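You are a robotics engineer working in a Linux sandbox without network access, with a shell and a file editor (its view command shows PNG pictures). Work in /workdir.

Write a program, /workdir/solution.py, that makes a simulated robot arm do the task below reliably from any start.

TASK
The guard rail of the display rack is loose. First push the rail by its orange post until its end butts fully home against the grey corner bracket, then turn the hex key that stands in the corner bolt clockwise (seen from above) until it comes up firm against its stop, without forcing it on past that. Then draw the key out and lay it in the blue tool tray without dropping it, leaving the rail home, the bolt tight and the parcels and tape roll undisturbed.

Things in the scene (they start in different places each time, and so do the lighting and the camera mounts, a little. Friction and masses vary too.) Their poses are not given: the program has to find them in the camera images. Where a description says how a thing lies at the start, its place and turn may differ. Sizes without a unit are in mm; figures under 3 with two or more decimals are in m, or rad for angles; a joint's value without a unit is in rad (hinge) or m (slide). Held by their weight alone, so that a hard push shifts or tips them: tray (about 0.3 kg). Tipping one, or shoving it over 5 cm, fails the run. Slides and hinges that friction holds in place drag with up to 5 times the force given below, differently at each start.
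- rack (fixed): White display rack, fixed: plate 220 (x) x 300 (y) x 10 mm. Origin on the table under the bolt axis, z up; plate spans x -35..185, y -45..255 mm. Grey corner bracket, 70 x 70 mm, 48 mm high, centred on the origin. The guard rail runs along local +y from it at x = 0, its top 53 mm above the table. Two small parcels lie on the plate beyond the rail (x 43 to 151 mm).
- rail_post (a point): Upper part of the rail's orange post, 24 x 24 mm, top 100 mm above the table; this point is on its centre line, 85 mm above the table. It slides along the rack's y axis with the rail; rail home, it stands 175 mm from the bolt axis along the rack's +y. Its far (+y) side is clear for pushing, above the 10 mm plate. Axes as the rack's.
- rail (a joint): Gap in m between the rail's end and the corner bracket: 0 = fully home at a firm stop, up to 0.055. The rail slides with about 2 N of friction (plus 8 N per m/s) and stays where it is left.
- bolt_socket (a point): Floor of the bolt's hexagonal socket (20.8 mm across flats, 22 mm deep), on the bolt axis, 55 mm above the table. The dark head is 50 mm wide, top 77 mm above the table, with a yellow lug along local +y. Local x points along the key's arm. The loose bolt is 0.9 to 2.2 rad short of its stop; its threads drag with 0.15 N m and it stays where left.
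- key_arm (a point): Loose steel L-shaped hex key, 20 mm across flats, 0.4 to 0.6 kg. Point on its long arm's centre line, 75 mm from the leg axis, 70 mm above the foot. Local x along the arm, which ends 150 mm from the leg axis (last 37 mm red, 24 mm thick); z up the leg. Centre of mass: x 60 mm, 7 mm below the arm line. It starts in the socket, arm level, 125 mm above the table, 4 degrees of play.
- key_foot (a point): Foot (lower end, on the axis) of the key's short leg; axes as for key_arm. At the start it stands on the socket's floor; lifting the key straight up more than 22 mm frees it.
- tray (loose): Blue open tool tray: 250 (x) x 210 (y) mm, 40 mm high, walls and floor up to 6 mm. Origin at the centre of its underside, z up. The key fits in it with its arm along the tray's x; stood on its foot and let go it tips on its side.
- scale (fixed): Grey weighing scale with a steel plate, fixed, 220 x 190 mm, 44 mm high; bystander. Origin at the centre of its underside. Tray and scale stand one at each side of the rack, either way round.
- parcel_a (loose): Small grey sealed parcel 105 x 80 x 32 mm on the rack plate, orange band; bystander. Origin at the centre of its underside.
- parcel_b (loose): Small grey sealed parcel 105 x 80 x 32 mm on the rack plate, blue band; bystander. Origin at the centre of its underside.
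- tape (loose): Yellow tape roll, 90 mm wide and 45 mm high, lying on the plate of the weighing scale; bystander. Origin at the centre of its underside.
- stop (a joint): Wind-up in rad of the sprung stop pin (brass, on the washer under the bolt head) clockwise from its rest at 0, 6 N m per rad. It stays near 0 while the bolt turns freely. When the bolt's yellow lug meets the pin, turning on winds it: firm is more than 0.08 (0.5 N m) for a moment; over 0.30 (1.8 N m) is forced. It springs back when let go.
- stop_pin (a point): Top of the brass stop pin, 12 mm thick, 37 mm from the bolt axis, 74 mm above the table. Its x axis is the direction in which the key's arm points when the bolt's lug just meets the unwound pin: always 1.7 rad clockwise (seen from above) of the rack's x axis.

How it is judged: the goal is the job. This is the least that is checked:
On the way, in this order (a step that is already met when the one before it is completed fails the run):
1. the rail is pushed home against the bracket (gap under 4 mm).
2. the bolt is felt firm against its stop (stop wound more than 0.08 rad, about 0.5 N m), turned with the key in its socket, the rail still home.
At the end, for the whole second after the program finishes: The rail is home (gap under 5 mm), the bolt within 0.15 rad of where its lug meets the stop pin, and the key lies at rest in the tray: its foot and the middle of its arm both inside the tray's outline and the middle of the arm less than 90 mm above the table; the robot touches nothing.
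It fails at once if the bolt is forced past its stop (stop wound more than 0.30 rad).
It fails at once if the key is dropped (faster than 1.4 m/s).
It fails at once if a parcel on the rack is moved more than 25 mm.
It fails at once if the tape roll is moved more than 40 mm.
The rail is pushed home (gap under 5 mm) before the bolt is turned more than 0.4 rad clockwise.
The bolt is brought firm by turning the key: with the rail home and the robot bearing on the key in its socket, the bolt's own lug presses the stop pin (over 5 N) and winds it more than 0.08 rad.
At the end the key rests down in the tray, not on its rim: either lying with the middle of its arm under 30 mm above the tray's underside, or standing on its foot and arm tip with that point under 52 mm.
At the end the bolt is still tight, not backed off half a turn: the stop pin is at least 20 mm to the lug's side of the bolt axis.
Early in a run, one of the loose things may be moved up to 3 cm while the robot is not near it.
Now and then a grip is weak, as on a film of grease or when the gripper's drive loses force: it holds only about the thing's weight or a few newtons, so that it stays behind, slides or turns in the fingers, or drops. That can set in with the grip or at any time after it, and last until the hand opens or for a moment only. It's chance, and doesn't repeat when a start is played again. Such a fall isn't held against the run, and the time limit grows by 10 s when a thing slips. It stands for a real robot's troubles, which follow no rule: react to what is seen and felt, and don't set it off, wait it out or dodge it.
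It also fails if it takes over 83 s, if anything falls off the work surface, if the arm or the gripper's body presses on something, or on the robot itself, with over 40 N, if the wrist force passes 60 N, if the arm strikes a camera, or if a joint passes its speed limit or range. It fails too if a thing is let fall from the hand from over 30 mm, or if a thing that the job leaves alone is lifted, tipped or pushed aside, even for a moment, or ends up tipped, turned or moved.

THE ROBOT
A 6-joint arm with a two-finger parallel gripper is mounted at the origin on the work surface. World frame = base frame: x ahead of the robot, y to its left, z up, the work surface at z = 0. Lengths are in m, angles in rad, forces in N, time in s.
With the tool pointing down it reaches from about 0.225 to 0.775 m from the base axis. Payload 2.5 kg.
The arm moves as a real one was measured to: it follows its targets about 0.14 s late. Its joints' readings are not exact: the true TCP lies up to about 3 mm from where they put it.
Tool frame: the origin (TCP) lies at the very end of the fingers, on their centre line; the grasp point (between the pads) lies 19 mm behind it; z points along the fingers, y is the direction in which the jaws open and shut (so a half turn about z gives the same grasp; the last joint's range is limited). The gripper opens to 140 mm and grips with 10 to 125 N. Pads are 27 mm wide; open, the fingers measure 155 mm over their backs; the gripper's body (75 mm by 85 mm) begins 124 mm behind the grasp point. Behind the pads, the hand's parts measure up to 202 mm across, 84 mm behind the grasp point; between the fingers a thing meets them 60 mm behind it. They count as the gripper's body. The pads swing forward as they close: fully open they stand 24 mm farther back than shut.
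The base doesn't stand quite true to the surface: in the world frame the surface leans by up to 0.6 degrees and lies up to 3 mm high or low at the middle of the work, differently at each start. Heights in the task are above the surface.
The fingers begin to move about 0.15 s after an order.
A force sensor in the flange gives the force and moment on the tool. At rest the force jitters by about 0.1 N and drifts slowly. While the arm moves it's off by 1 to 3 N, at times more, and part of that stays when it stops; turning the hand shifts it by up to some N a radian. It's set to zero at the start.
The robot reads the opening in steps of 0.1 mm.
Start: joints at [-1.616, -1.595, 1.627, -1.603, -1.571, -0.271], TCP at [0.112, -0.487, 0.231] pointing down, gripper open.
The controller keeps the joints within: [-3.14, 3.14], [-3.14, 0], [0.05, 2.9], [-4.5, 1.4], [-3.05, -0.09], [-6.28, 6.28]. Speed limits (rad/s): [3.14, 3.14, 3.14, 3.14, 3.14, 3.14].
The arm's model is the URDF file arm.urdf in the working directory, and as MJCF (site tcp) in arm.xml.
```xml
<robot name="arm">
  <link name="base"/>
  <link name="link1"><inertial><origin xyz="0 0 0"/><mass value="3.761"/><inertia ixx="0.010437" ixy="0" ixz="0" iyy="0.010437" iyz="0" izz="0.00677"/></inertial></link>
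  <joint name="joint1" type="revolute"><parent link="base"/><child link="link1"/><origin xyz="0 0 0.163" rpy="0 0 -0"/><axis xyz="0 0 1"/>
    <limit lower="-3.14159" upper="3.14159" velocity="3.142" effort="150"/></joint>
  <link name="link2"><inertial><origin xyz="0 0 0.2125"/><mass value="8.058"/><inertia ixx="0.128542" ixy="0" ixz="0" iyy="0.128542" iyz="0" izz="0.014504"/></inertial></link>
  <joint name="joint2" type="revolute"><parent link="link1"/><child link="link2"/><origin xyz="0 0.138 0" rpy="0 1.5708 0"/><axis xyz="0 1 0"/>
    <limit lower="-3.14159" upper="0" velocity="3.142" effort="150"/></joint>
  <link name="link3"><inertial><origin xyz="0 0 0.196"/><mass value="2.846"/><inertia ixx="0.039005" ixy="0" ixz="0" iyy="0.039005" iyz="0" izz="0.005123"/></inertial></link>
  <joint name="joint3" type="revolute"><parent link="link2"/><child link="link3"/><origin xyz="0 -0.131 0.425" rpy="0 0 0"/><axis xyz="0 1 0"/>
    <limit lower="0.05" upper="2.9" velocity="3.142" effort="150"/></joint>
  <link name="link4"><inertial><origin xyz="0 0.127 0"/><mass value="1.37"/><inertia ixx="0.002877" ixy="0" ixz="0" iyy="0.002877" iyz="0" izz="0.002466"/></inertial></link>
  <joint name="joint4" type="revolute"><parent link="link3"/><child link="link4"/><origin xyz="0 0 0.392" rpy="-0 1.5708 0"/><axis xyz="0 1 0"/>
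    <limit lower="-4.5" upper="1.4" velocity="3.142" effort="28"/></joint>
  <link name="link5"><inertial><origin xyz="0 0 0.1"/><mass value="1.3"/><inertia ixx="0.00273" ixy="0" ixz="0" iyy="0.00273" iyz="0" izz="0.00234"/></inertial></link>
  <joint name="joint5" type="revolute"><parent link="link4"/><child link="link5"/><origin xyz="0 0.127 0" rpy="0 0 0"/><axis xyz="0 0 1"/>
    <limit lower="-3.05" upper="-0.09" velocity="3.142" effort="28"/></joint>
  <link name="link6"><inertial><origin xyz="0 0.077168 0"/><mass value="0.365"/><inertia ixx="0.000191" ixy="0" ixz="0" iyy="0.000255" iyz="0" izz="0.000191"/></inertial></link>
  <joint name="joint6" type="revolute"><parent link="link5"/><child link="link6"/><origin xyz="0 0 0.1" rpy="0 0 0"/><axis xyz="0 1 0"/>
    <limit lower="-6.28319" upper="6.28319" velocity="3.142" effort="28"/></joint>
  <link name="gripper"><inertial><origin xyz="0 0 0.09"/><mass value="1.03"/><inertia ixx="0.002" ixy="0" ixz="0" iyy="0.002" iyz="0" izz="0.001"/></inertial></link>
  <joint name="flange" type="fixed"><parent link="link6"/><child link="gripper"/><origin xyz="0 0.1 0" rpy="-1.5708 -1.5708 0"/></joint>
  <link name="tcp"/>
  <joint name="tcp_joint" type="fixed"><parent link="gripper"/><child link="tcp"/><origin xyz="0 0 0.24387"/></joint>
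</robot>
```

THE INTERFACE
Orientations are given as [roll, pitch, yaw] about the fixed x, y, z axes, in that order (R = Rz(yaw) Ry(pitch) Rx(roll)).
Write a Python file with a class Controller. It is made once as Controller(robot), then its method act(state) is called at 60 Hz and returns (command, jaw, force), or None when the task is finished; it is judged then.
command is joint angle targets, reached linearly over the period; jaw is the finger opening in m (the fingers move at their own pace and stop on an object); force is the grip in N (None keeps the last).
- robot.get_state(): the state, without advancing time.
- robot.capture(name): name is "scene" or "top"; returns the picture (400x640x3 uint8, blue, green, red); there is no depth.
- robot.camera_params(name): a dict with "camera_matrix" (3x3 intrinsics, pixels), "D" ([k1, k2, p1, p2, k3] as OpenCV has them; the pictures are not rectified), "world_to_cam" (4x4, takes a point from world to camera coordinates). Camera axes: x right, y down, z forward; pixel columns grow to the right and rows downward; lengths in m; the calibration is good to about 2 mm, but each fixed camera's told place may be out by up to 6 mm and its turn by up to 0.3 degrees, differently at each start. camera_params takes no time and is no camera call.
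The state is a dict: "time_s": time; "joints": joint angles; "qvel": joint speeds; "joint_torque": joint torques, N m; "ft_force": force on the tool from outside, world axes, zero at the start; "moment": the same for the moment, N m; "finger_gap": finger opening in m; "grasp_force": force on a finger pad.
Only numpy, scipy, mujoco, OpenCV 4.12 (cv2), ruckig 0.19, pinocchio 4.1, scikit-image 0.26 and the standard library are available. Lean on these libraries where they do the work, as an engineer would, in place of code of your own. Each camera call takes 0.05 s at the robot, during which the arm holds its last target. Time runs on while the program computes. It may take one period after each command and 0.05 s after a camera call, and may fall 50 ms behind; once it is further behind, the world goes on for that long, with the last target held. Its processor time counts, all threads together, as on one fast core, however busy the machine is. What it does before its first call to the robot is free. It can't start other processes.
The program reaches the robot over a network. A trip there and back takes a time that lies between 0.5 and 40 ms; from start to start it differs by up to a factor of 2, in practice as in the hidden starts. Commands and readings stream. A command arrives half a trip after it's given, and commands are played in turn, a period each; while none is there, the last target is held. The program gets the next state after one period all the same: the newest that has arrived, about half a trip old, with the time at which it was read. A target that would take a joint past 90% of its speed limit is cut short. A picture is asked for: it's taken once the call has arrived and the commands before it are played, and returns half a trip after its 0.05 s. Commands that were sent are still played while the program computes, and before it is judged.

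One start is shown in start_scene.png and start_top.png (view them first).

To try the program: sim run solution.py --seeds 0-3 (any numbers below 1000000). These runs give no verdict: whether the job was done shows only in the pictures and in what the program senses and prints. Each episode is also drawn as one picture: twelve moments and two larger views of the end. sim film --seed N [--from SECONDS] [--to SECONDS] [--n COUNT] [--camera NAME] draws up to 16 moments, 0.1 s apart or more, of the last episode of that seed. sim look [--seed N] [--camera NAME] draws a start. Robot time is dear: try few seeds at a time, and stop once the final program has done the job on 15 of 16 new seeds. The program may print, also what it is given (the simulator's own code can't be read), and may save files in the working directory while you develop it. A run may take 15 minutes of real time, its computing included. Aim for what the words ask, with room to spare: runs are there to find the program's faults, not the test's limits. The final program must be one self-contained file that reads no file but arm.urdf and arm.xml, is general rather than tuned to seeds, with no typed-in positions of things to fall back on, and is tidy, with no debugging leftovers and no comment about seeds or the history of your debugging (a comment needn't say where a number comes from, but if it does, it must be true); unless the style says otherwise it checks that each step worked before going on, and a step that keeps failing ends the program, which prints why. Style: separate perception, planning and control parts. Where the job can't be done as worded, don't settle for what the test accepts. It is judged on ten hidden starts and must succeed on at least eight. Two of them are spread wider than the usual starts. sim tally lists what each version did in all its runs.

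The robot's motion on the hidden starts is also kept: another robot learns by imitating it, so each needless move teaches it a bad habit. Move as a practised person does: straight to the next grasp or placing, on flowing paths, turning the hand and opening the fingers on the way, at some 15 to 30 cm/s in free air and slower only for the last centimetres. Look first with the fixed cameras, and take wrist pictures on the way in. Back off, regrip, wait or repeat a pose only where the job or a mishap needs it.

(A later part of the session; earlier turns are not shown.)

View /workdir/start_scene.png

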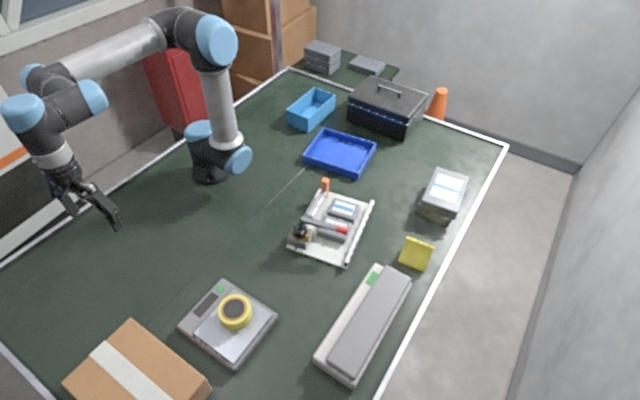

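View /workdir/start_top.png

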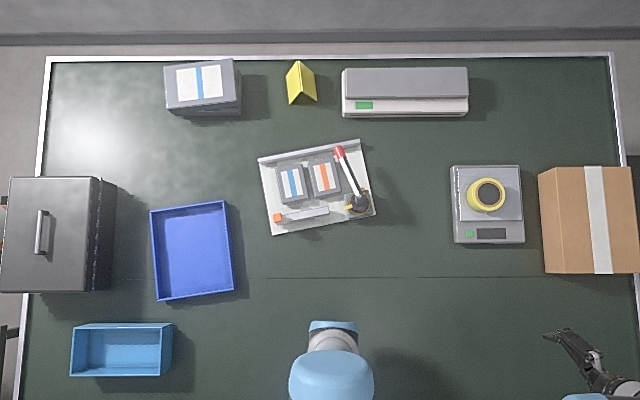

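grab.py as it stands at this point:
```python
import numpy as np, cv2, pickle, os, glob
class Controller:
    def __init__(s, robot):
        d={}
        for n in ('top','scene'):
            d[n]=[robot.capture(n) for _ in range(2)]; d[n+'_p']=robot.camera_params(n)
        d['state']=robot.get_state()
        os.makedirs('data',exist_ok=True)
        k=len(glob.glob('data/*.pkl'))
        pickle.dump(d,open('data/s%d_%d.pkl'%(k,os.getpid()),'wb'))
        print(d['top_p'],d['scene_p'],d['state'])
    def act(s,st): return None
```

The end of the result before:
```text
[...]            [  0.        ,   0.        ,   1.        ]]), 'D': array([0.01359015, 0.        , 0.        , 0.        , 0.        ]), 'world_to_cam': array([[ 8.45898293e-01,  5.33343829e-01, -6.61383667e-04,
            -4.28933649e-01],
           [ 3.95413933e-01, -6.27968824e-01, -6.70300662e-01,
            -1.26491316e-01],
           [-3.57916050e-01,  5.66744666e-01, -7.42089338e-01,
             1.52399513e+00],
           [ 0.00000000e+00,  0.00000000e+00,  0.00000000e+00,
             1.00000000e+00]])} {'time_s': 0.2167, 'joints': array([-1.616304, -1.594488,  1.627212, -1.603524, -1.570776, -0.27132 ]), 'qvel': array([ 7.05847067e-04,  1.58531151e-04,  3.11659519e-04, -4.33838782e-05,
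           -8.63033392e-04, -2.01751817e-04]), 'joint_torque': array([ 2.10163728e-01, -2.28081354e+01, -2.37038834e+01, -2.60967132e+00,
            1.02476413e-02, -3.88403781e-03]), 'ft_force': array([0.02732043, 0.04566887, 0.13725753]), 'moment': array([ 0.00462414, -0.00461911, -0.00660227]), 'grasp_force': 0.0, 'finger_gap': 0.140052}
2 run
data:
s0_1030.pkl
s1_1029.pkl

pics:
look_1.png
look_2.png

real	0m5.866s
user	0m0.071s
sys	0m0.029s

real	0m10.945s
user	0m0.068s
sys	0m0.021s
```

```bash
cd /workdir; rm data/*; cat > grab.py <<'E'
import numpy as np, pickle, os
class Controller:
    def __init__(s, robot):
        d={}
        for n in ('top','scene'):
            d[n]=[robot.capture(n) for _ in range(2)]; d[n+'_p']=robot.camera_params(n)
        k='%08d'%int(abs(d['top_p']['world_to_cam'][0,0])*1e8)
        pickle.dump(d,open('data/%s.pkl'%k,'wb'))
        print('KEY',k)
    def act(s,st): return None
E
sim run grab.py --seeds 0-23 > grab.log; python - <<'E'
import re,os,pickle,cv2,numpy as np
t=open('grab.log').read()
for s,k in re.findall(r'seed (\d+):.*?KEY (\d+)',t,re.S): os.rename(f'data/{k}.pkl',f'data/{s}.pkl')
for c in('top','scene'):
  for j in range(2):
    ims=[pickle.load(open(f'data/{s}.pkl','rb'))[c][0] for s in range(12*j,12*j+12)]
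    cv2.imwrite(f'pics/m_{c}{j}.png',np.vstack([np.hstack(ims[i:i+3]) for i in range(0,12,3)]))
E
```

View /workdir/pics/m_top0.png

View /workdir/pics/m_top1.png

View /workdir/pics/m_scene0.png

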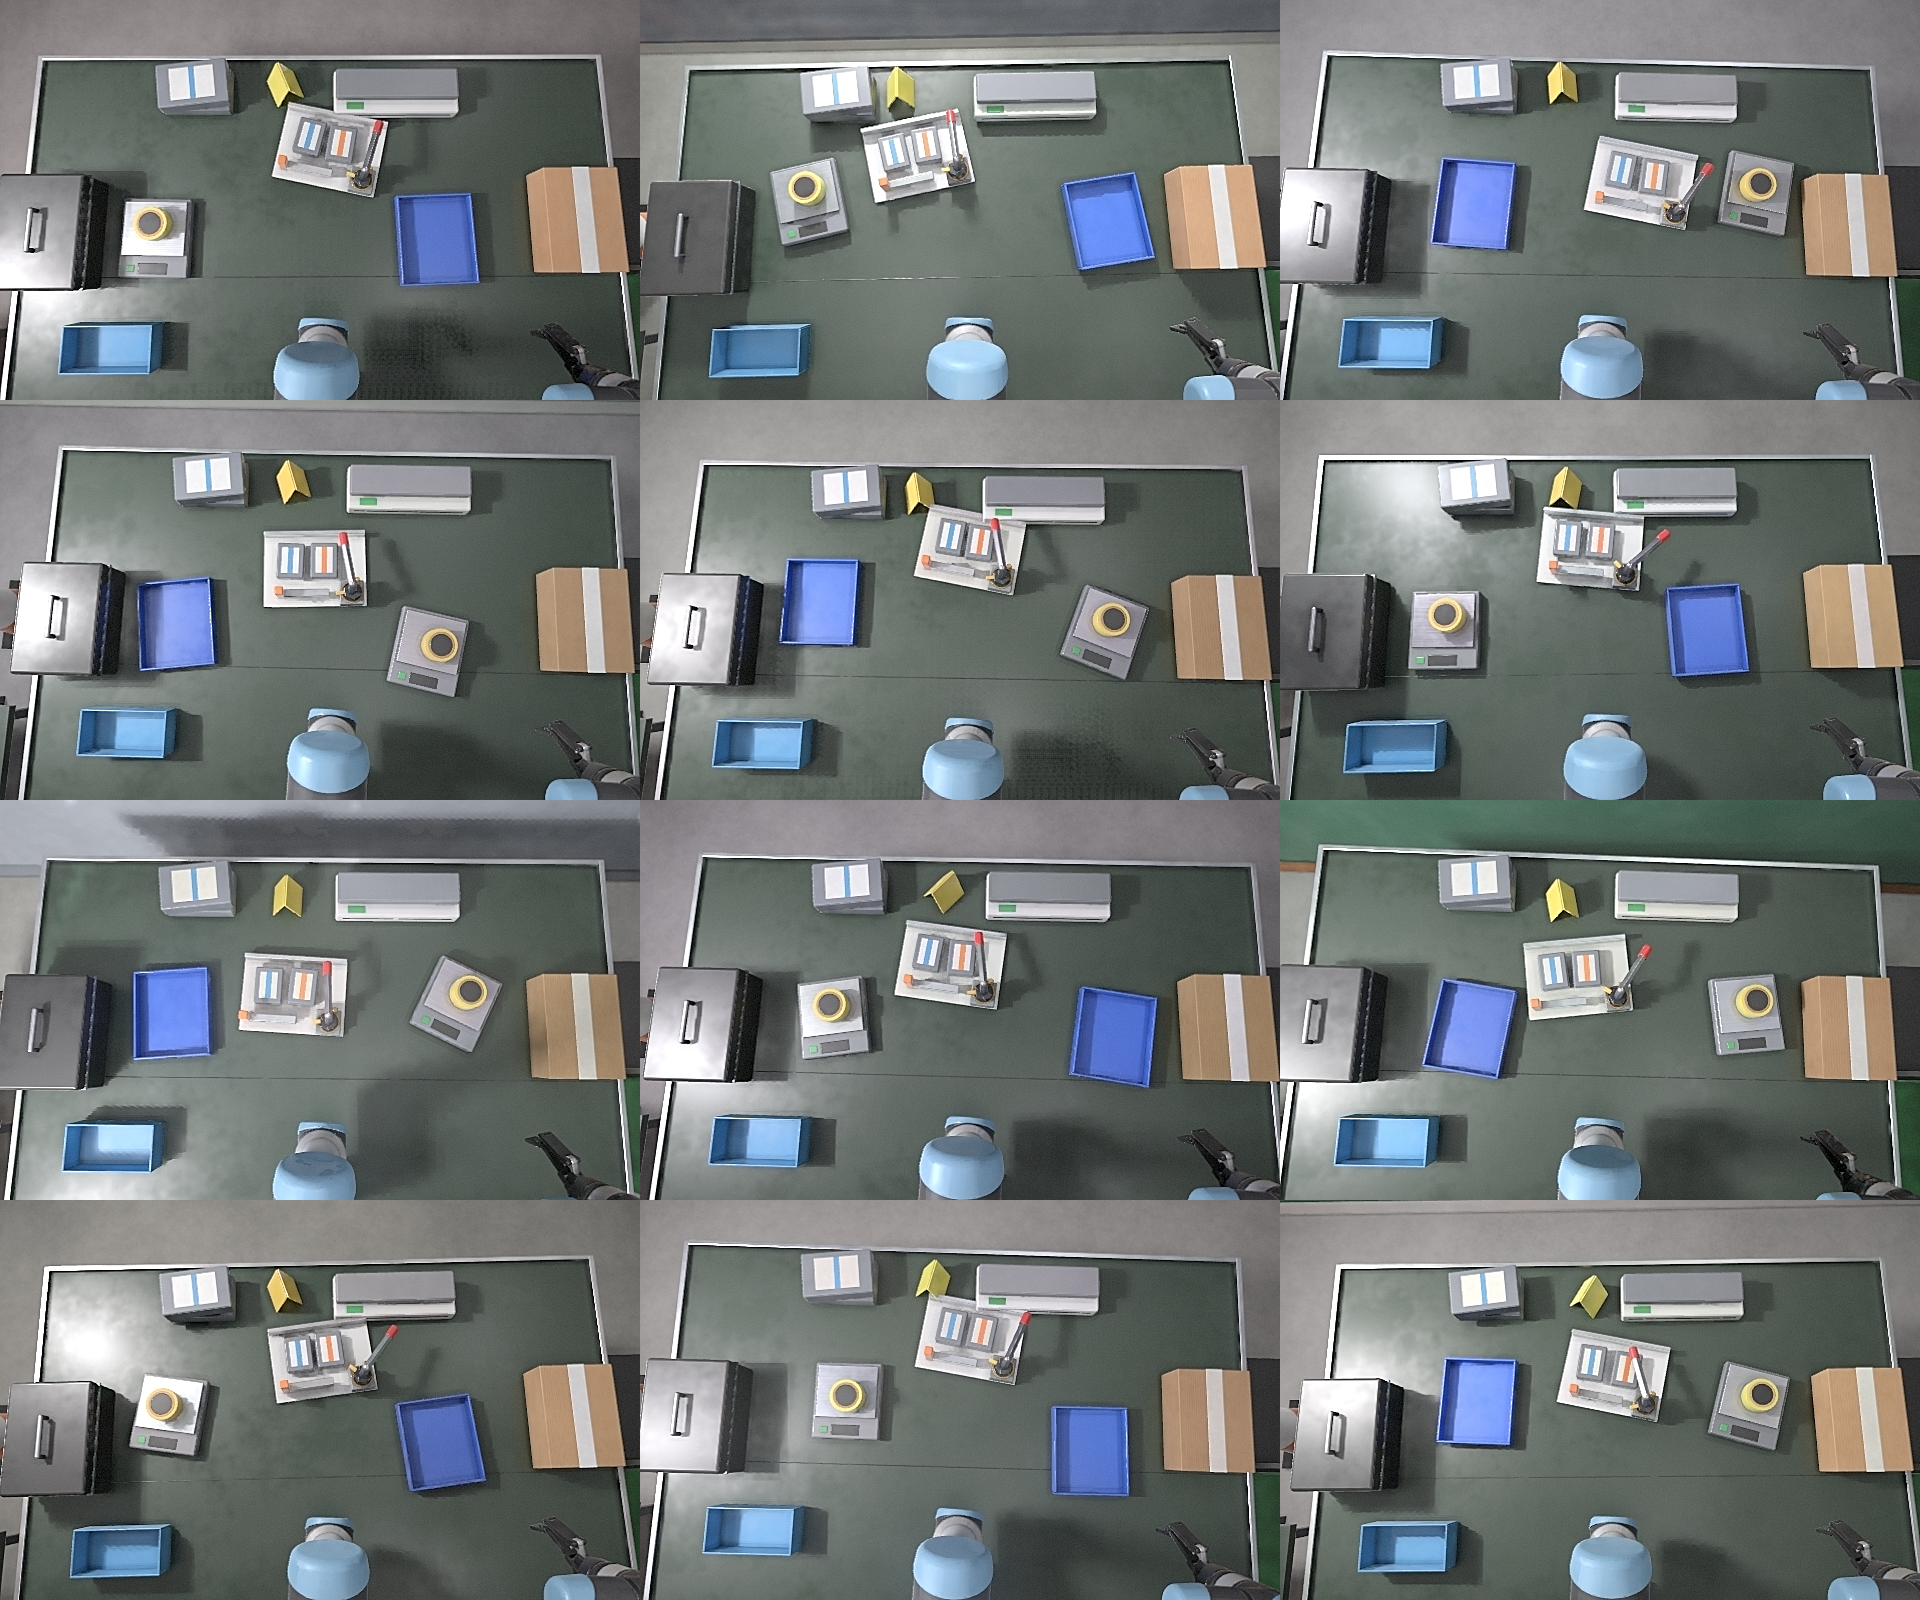

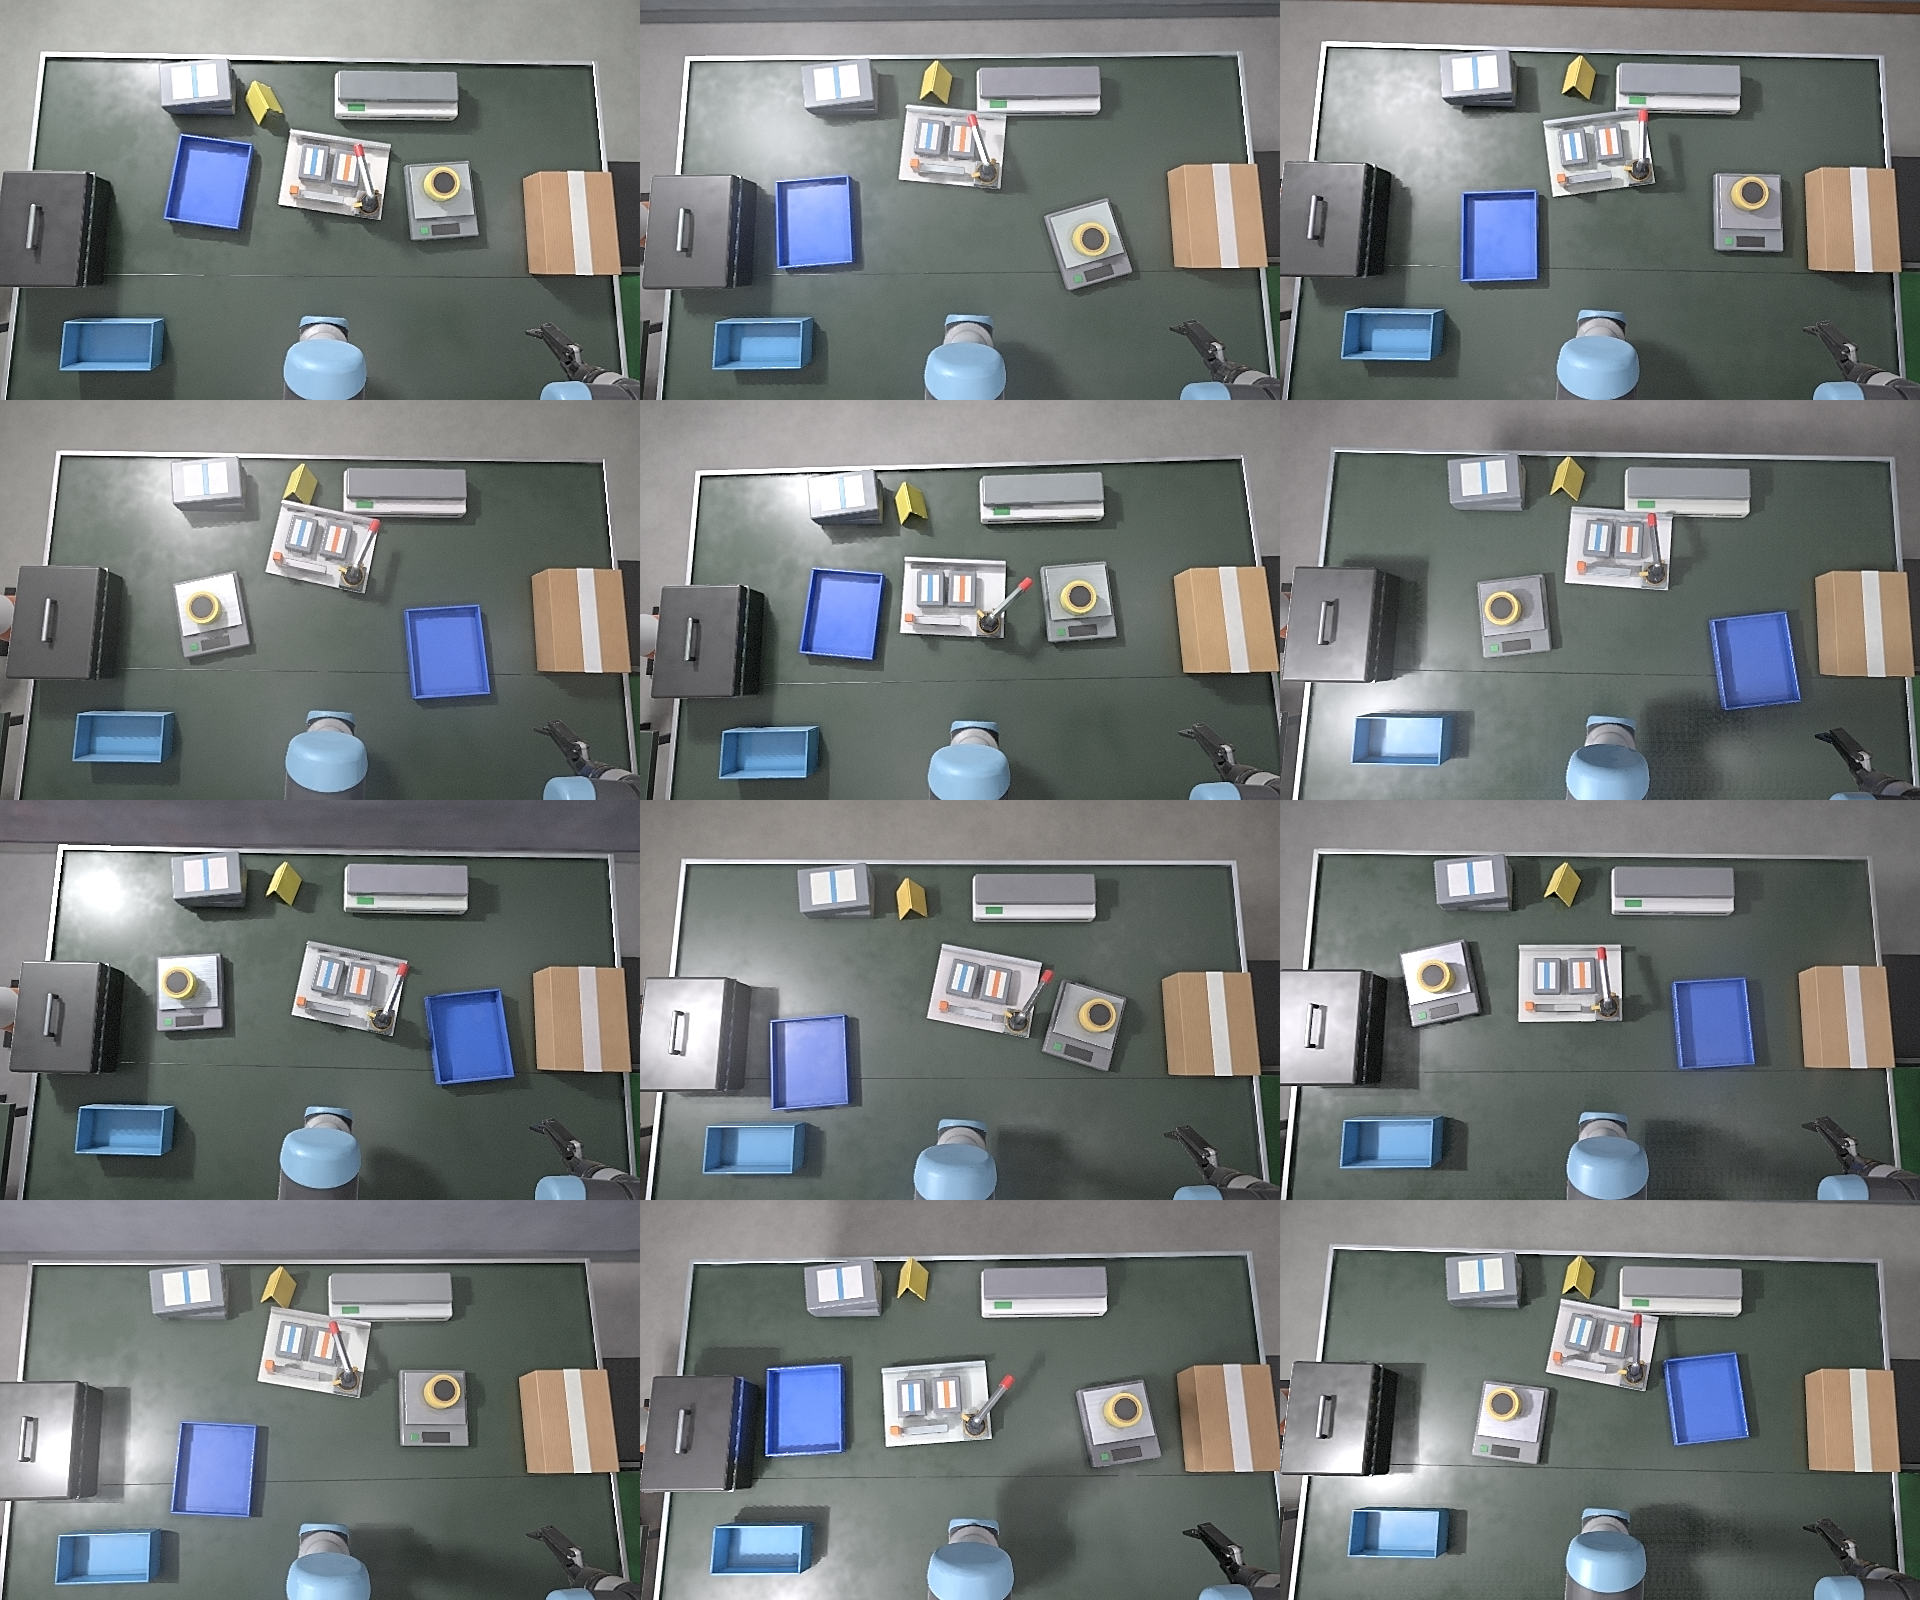

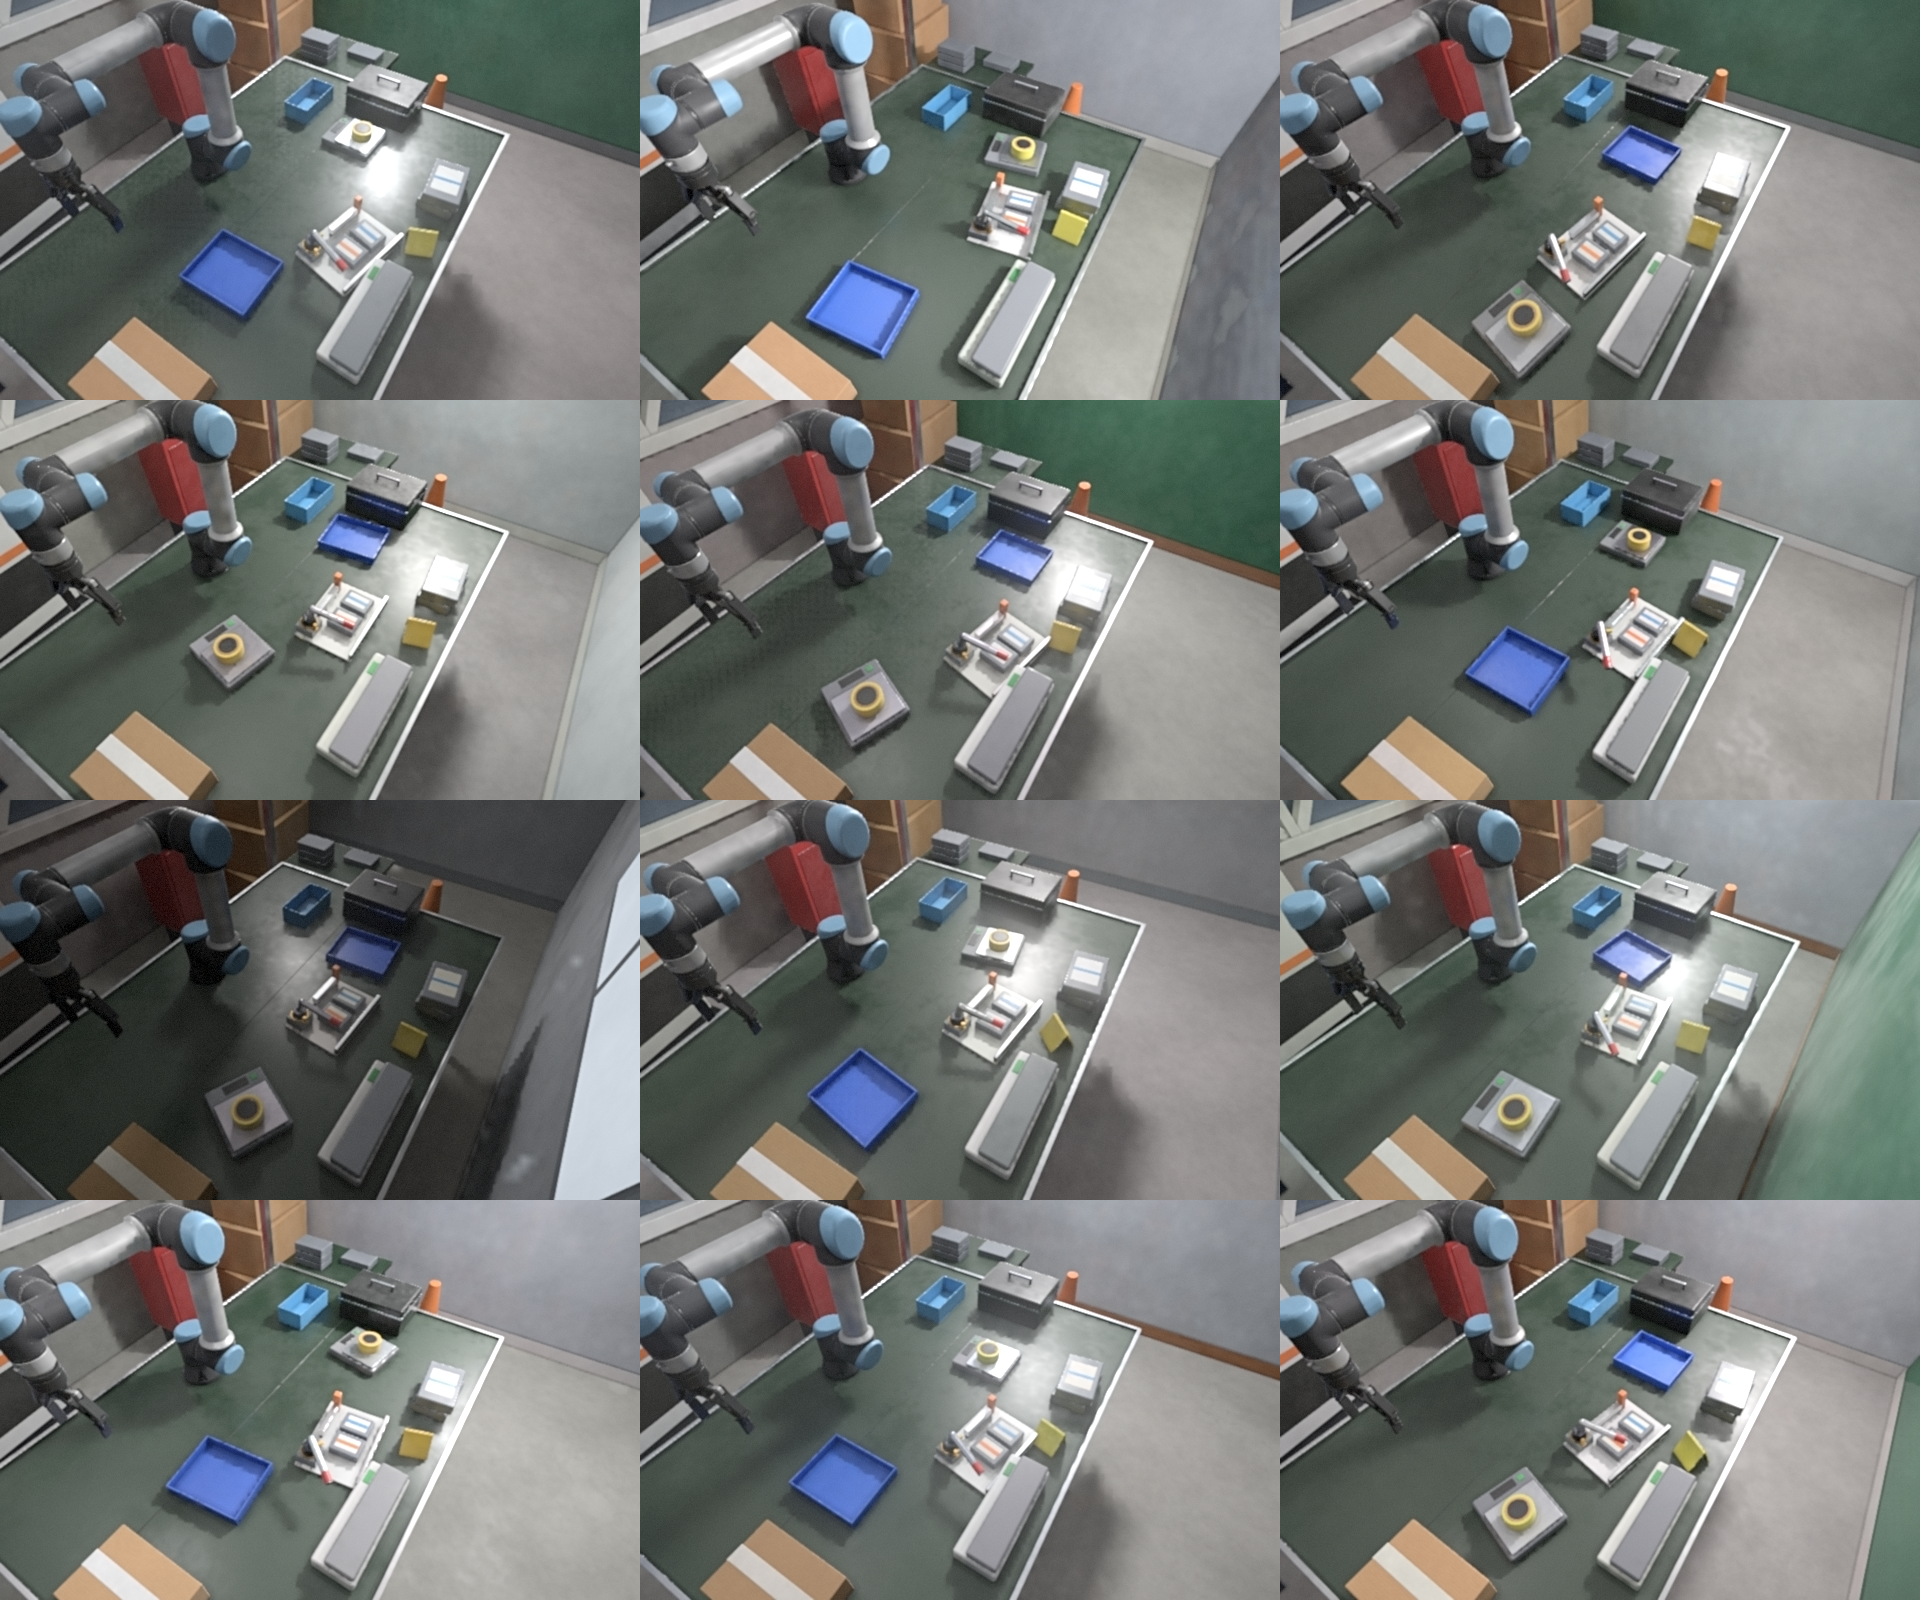

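```bash
cd /workdir; cat > z.py <<'E'
import pickle,cv2,numpy as np
rows=[]
for s in (0,6,16,22):
    d=pickle.load(open(f'data/{s}.pkl','rb'))
    a=d['top'][0][90:250,230:410]; b=d['scene'][0][150:310,265:445]
    rows.append(np.hstack([cv2.resize(x,None,fx=5,fy=5,interpolation=cv2.INTER_CUBIC) for x in (a,b)]))
cv2.imwrite('pics/z0.png',np.vstack(rows[:2]));cv2.imwrite('pics/z1.png',np.vstack(rows[2:]))
d=pickle.load(open(f'data/6.pkl','rb'))
for c in('top','scene'): print(np.std(d[c][0].astype(float)-d[c][1]), np.linalg.inv(d[c+'_p']['world_to_cam'])[:3,3])
E
python z.py
```

View /workdir/pics/z0.png

View /workdir/pics/z1.png

```text
3.2389179838395767 [ 0.35294427 -0.00997593  1.24301934]
3.4904741352643747 [ 0.95620545 -0.70121558  1.07824493]
```

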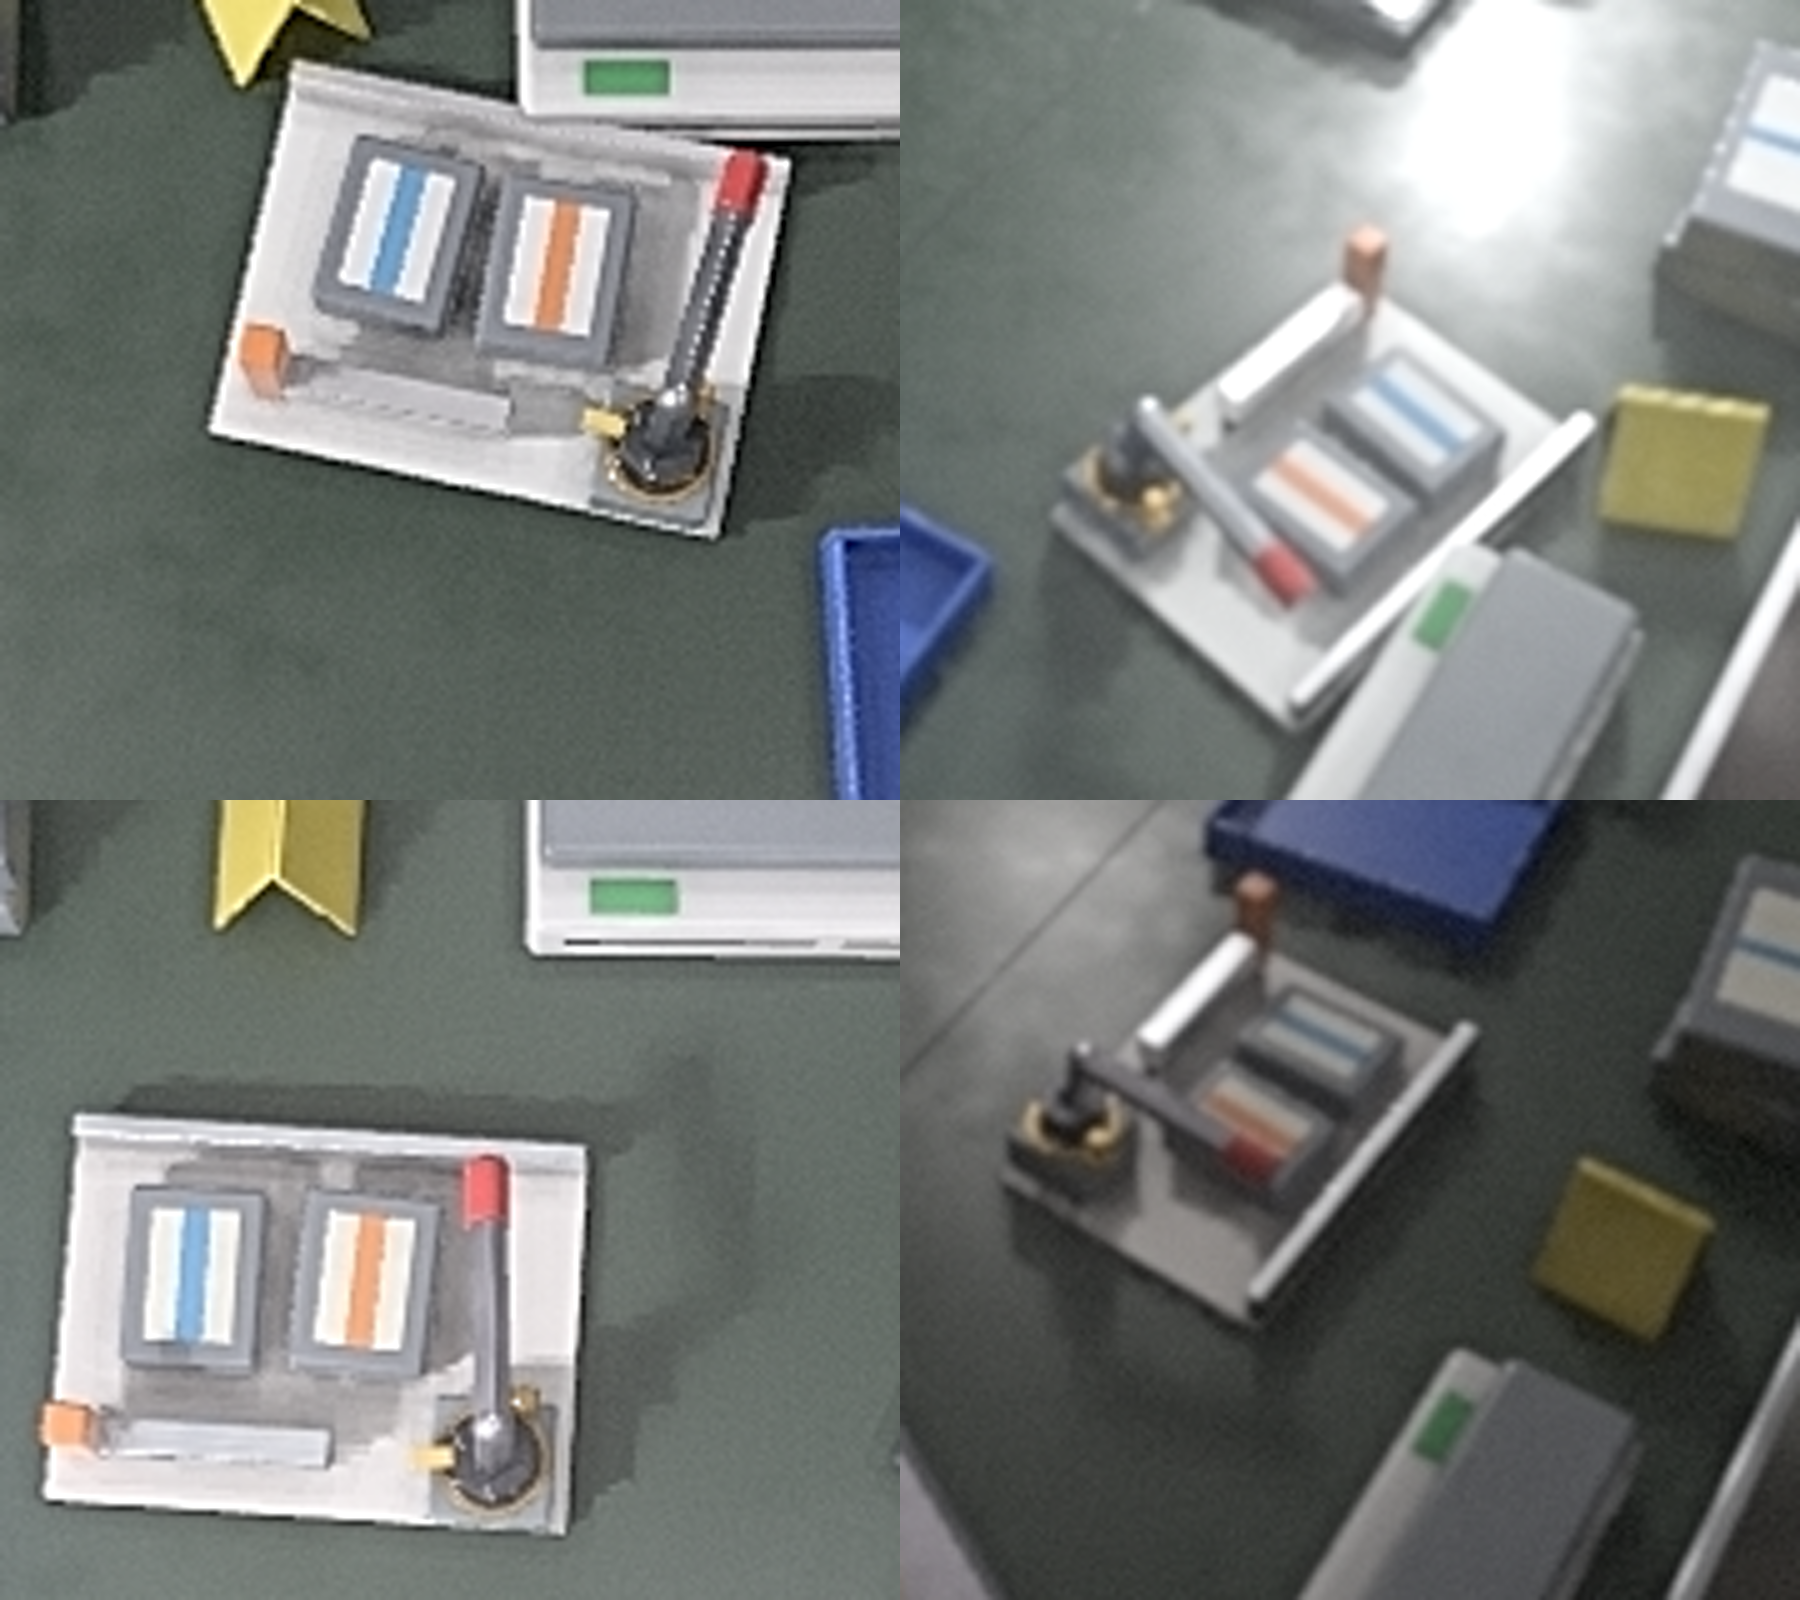

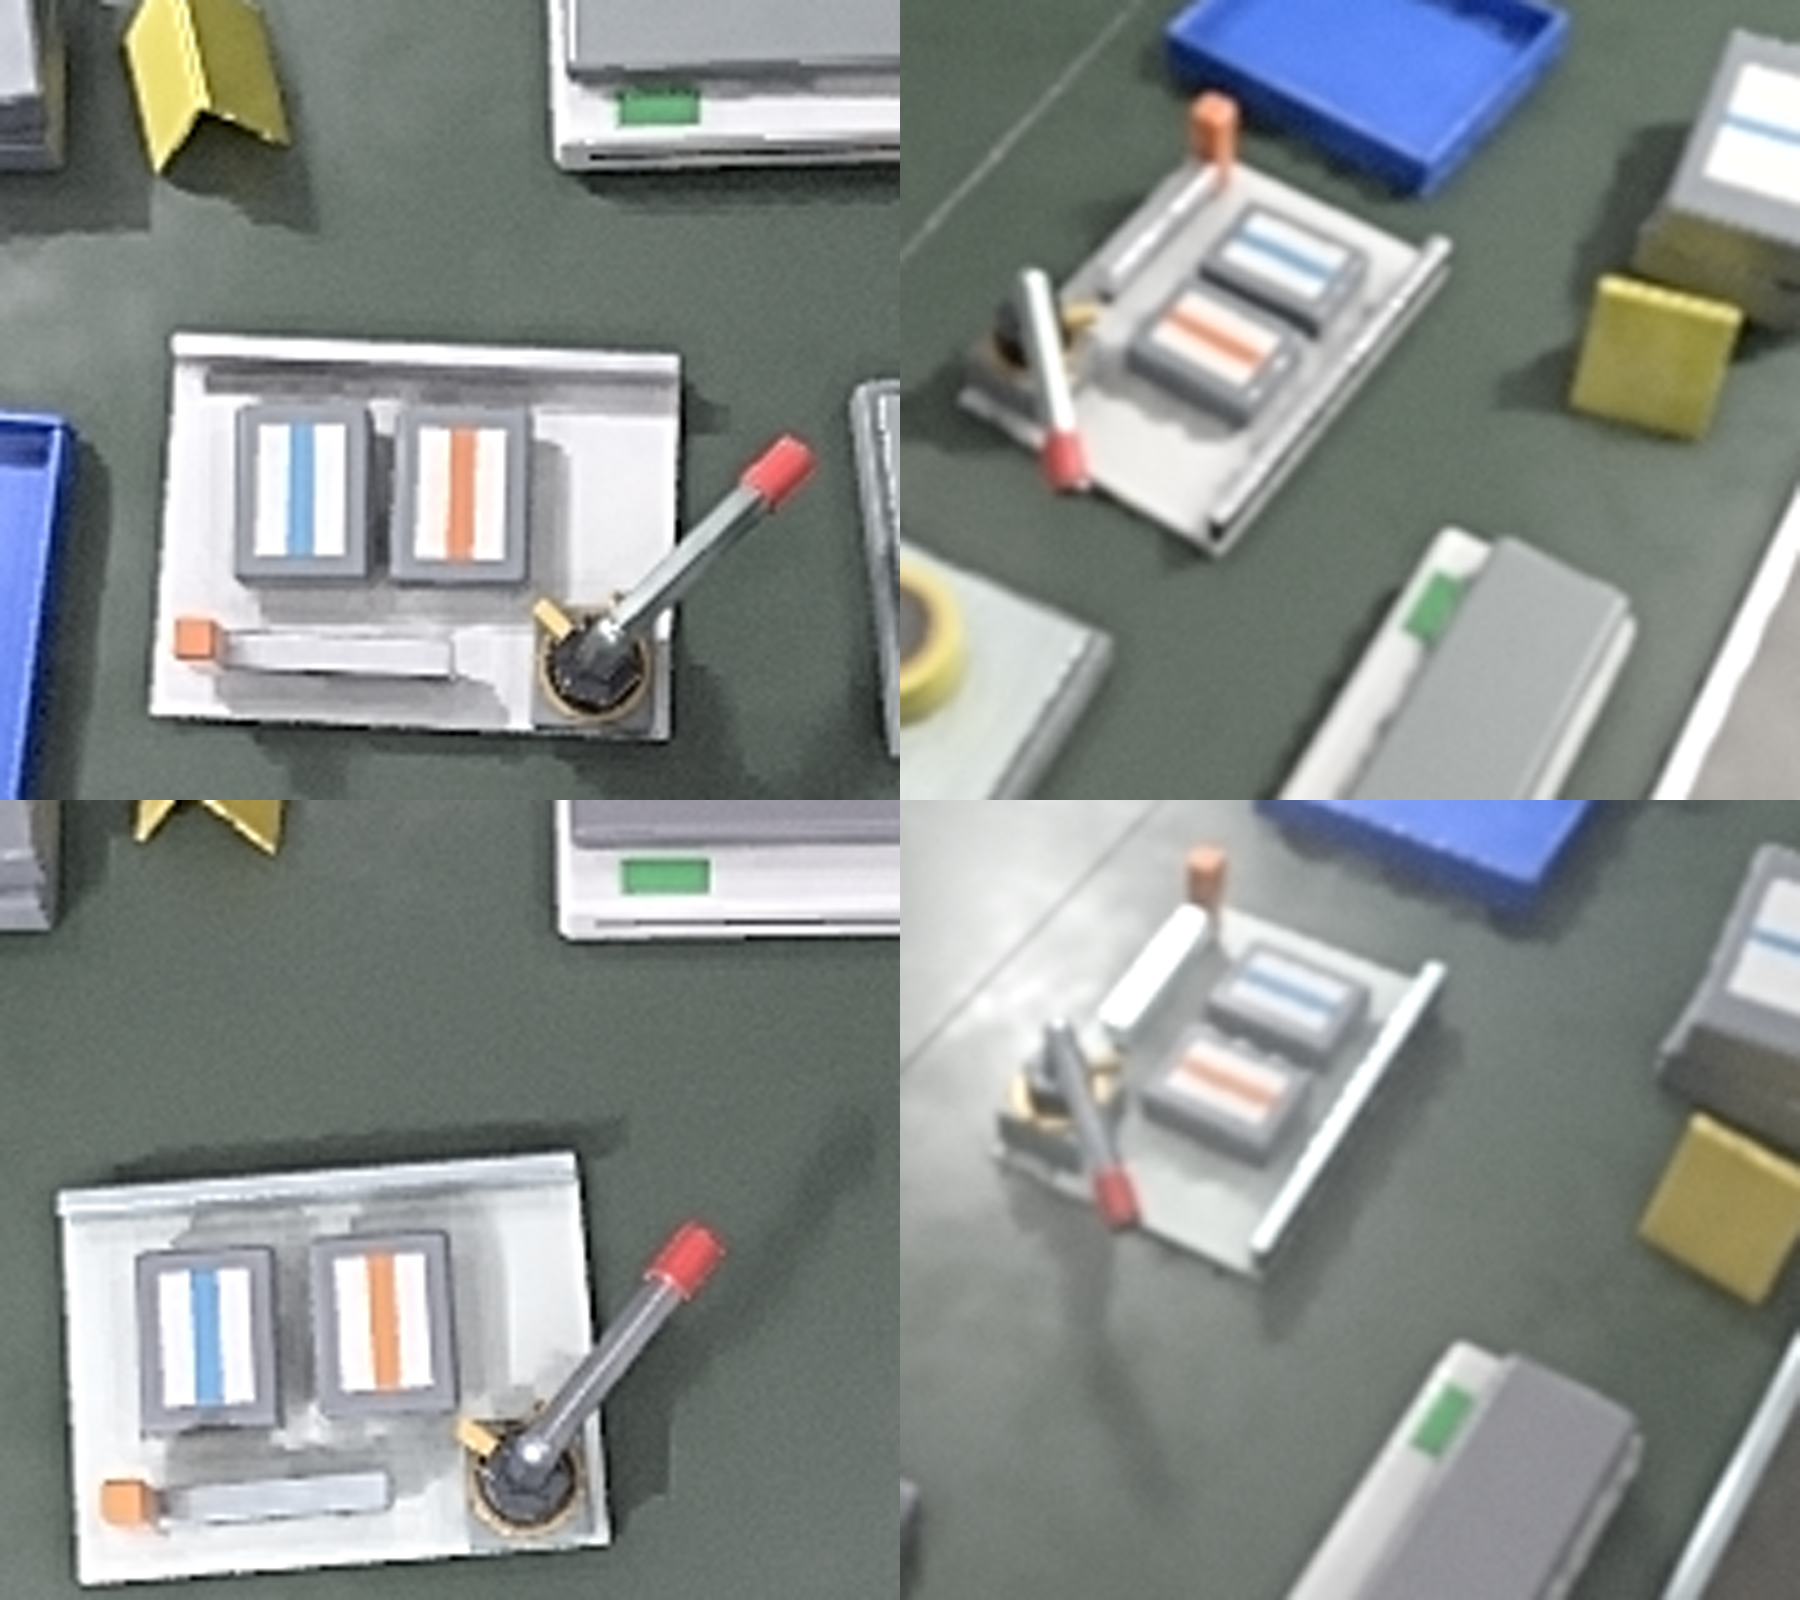

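```bash
cd /workdir; cat > c.py <<'E'
import pickle,cv2,numpy as np,mujoco
m=mujoco.MjModel.from_xml_path('arm.xml');d=mujoco.MjData(m);d.qpos[:]=[-1.616, -1.595, 1.627, -1.603, -1.571, -0.271];mujoco.mj_forward(m,d);print(d.site_xpos,d.site_xmat.reshape(3,3))
for s in range(0,24,2):
    D=pickle.load(open(f'data/{s}.pkl','rb'))
    for c in('top','scene'):
        h=cv2.cvtColor(cv2.GaussianBlur(D[c][0],(3,3),0),cv2.COLOR_BGR2HSV).astype(int)
        hh=(h[...,0]+20)%180-20
        mk=((hh<20)&(h[...,1]>90)&(h[...,2]>50)).astype(np.uint8); mk[:,:230]=0; mk[:,430:]=0; mk[:105]=0;mk[300:]=0
        if c=='scene': mk[:160]=0
        n,l,st,ce=cv2.connectedComponentsWithStats(mk)
        print(s,c,[(int(st[i,4]),int(np.median(hh[l==i])),int(np.median(h[...,1][l==i])),int(np.median(h[...,2][l==i]))) for i in range(1,n) if st[i,4]>20])
    h=cv2.cvtColor(D['top'][0],cv2.COLOR_BGR2HSV);mk=((h[...,0]>90)&(h[...,0]<130)&(h[...,1]>70)&(h[...,2]>70)).astype(np.uint8)
    n,l,st,ce=cv2.connectedComponentsWithStats(mk)
    print('   blue',[(int(st[i,4]),np.percentile(h[l==i][:,0],[2,98]).tolist(),np.percentile(h[l==i][:,1],[2,50]).tolist()) for i in range(1,n) if st[i,4]>1500])
E
python c.py
```

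```text
[[ 0.11203038 -0.4871431   0.23148191]] [[ 2.23886121e-01 -9.74615287e-01 -2.15916781e-04]
 [-9.74615302e-01 -2.23886083e-01 -1.87744977e-04]
 [ 1.34638363e-04  2.52469293e-04 -9.99999959e-01]]
0 top [(92, -1, 133, 184), (97, 11, 117, 213), (67, 11, 120, 221)]
0 scene [(31, 0, 98, 177)]
   blue [(7501, [109.0, 113.0], [88.0, 141.0]), (4985, [102.0, 106.0], [80.0, 118.0]), (3667, [103.0, 104.0], [71.0, 81.0])]
2 top [(90, 10, 113, 231), (71, 0, 128, 201), (51, 11, 109, 237)]
2 scene [(75, 11, 111, 154), (26, 10, 95, 223), (43, 0, 107, 178)]
   blue [(6825, [111.0, 115.0], [84.0, 129.0]), (5027, [102.0, 106.0], [77.0, 122.0]), (3381, [104.0, 105.0], [72.0, 82.0])]
4 top [(77, -1, 134, 206), (88, 9, 117, 224), (61, 9, 115, 226)]
4 scene [(28, 8, 98, 152)]
   blue [(6469, [110.0, 113.0], [86.0, 124.0]), (4681, [102.0, 105.0], [76.0, 120.0]), (3269, [103.0, 104.0], [72.0, 79.0])]
6 top [(83, -1, 120, 219), (84, 11, 107, 238), (44, 11, 103, 246)]
6 scene [(35, 9, 101, 81), (69, 1, 105, 99)]
   blue [(7472, [110.0, 114.0], [82.0, 140.0]), (3944, [101.0, 106.0], [71.0, 121.0]), (3077, [103.0, 105.0], [71.0, 83.0])]
8 top [(114, 1, 127, 186), (92, 11, 112, 235), (54, 12, 110, 236)]
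8 scene [(28, 1, 99, 184)]
   blue [(7258, [111.0, 114.0], [79.0, 126.0]), (4963, [101.0, 105.0], [79.0, 120.0]), (3219, [101.0, 103.0], [72.0, 86.0])]
10 top [(96, -1, 129, 177), (92, 9, 113, 227), (49, 9, 109, 237)]
10 scene [(27, 0, 100, 175)]
   blue [(7216, [109.0, 113.0], [91.0, 145.0]), (4758, [102.0, 106.0], [76.0, 111.0]), (3492, [104.0, 105.0], [72.0, 81.0])]
12 top [(75, -1, 107, 213), (79, 12, 109, 235), (48, 12, 110, 236)]
12 scene [(65, 10, 105, 192), (53, 1, 120, 170)]
   blue [(6915, [110.0, 114.0], [81.0, 132.0]), (5220, [101.0, 105.0], [77.0, 130.0]), (3802, [103.0, 104.0], [72.02, 79.0])]
14 top [(95, -1, 121, 218), (78, 9, 110, 232), (44, 10, 105, 236)]
14 scene [(29, 8, 99, 186), (32, 1, 100, 189)]
   blue [(7200, [110.0, 113.0], [84.0, 138.0]), (4875, [102.0, 106.0], [77.0, 126.0]), (3968, [104.0, 104.0], [73.0, 81.0])]
16 top [(76, 9, 111, 233), (103, 0, 122, 210), (40, 9, 106, 237)]
16 scene [(101, 10, 113, 176), (51, 1, 112, 185)]
   blue [(6664, [110.0, 114.0], [82.0, 133.0]), (4800, [100.0, 105.0], [75.98, 126.0]), (3642, [103.0, 104.0], [73.0, 80.0])]
18 top [(89, -1, 121, 190), (94, 10, 115, 222), (50, 10, 112, 229)]
18 scene [(103, 11, 113, 185), (28, 9, 96, 227), (41, 0, 107, 179)]
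   blue [(7341, [108.0, 112.0], [96.0, 166.0]), (4610, [102.0, 105.0], [75.0, 130.0]), (3624, [103.0, 104.0], [73.0, 82.0])]
20 top [(84, -1, 127, 196), (89, 10, 112, 226), (55, 11, 113, 228)]
20 scene [(58, 11, 114, 162), (34, 17, 112, 91), (27, 0, 115, 129)]
   blue [(7361, [110.0, 113.0], [81.0, 142.0]), (4994, [103.0, 106.0], [77.0, 117.0]), (3593, [104.0, 105.0], [72.0, 83.0])]
22 top [(112, 0, 126, 200), (86, 12, 111, 236), (47, 13, 107, 246)]
22 scene []
   blue [(7298, [109.0, 113.0], [87.0, 141.0]), (4934, [102.0, 106.0], [78.0, 116.0]), (3649, [103.0, 105.0], [71.0, 82.0])]
```

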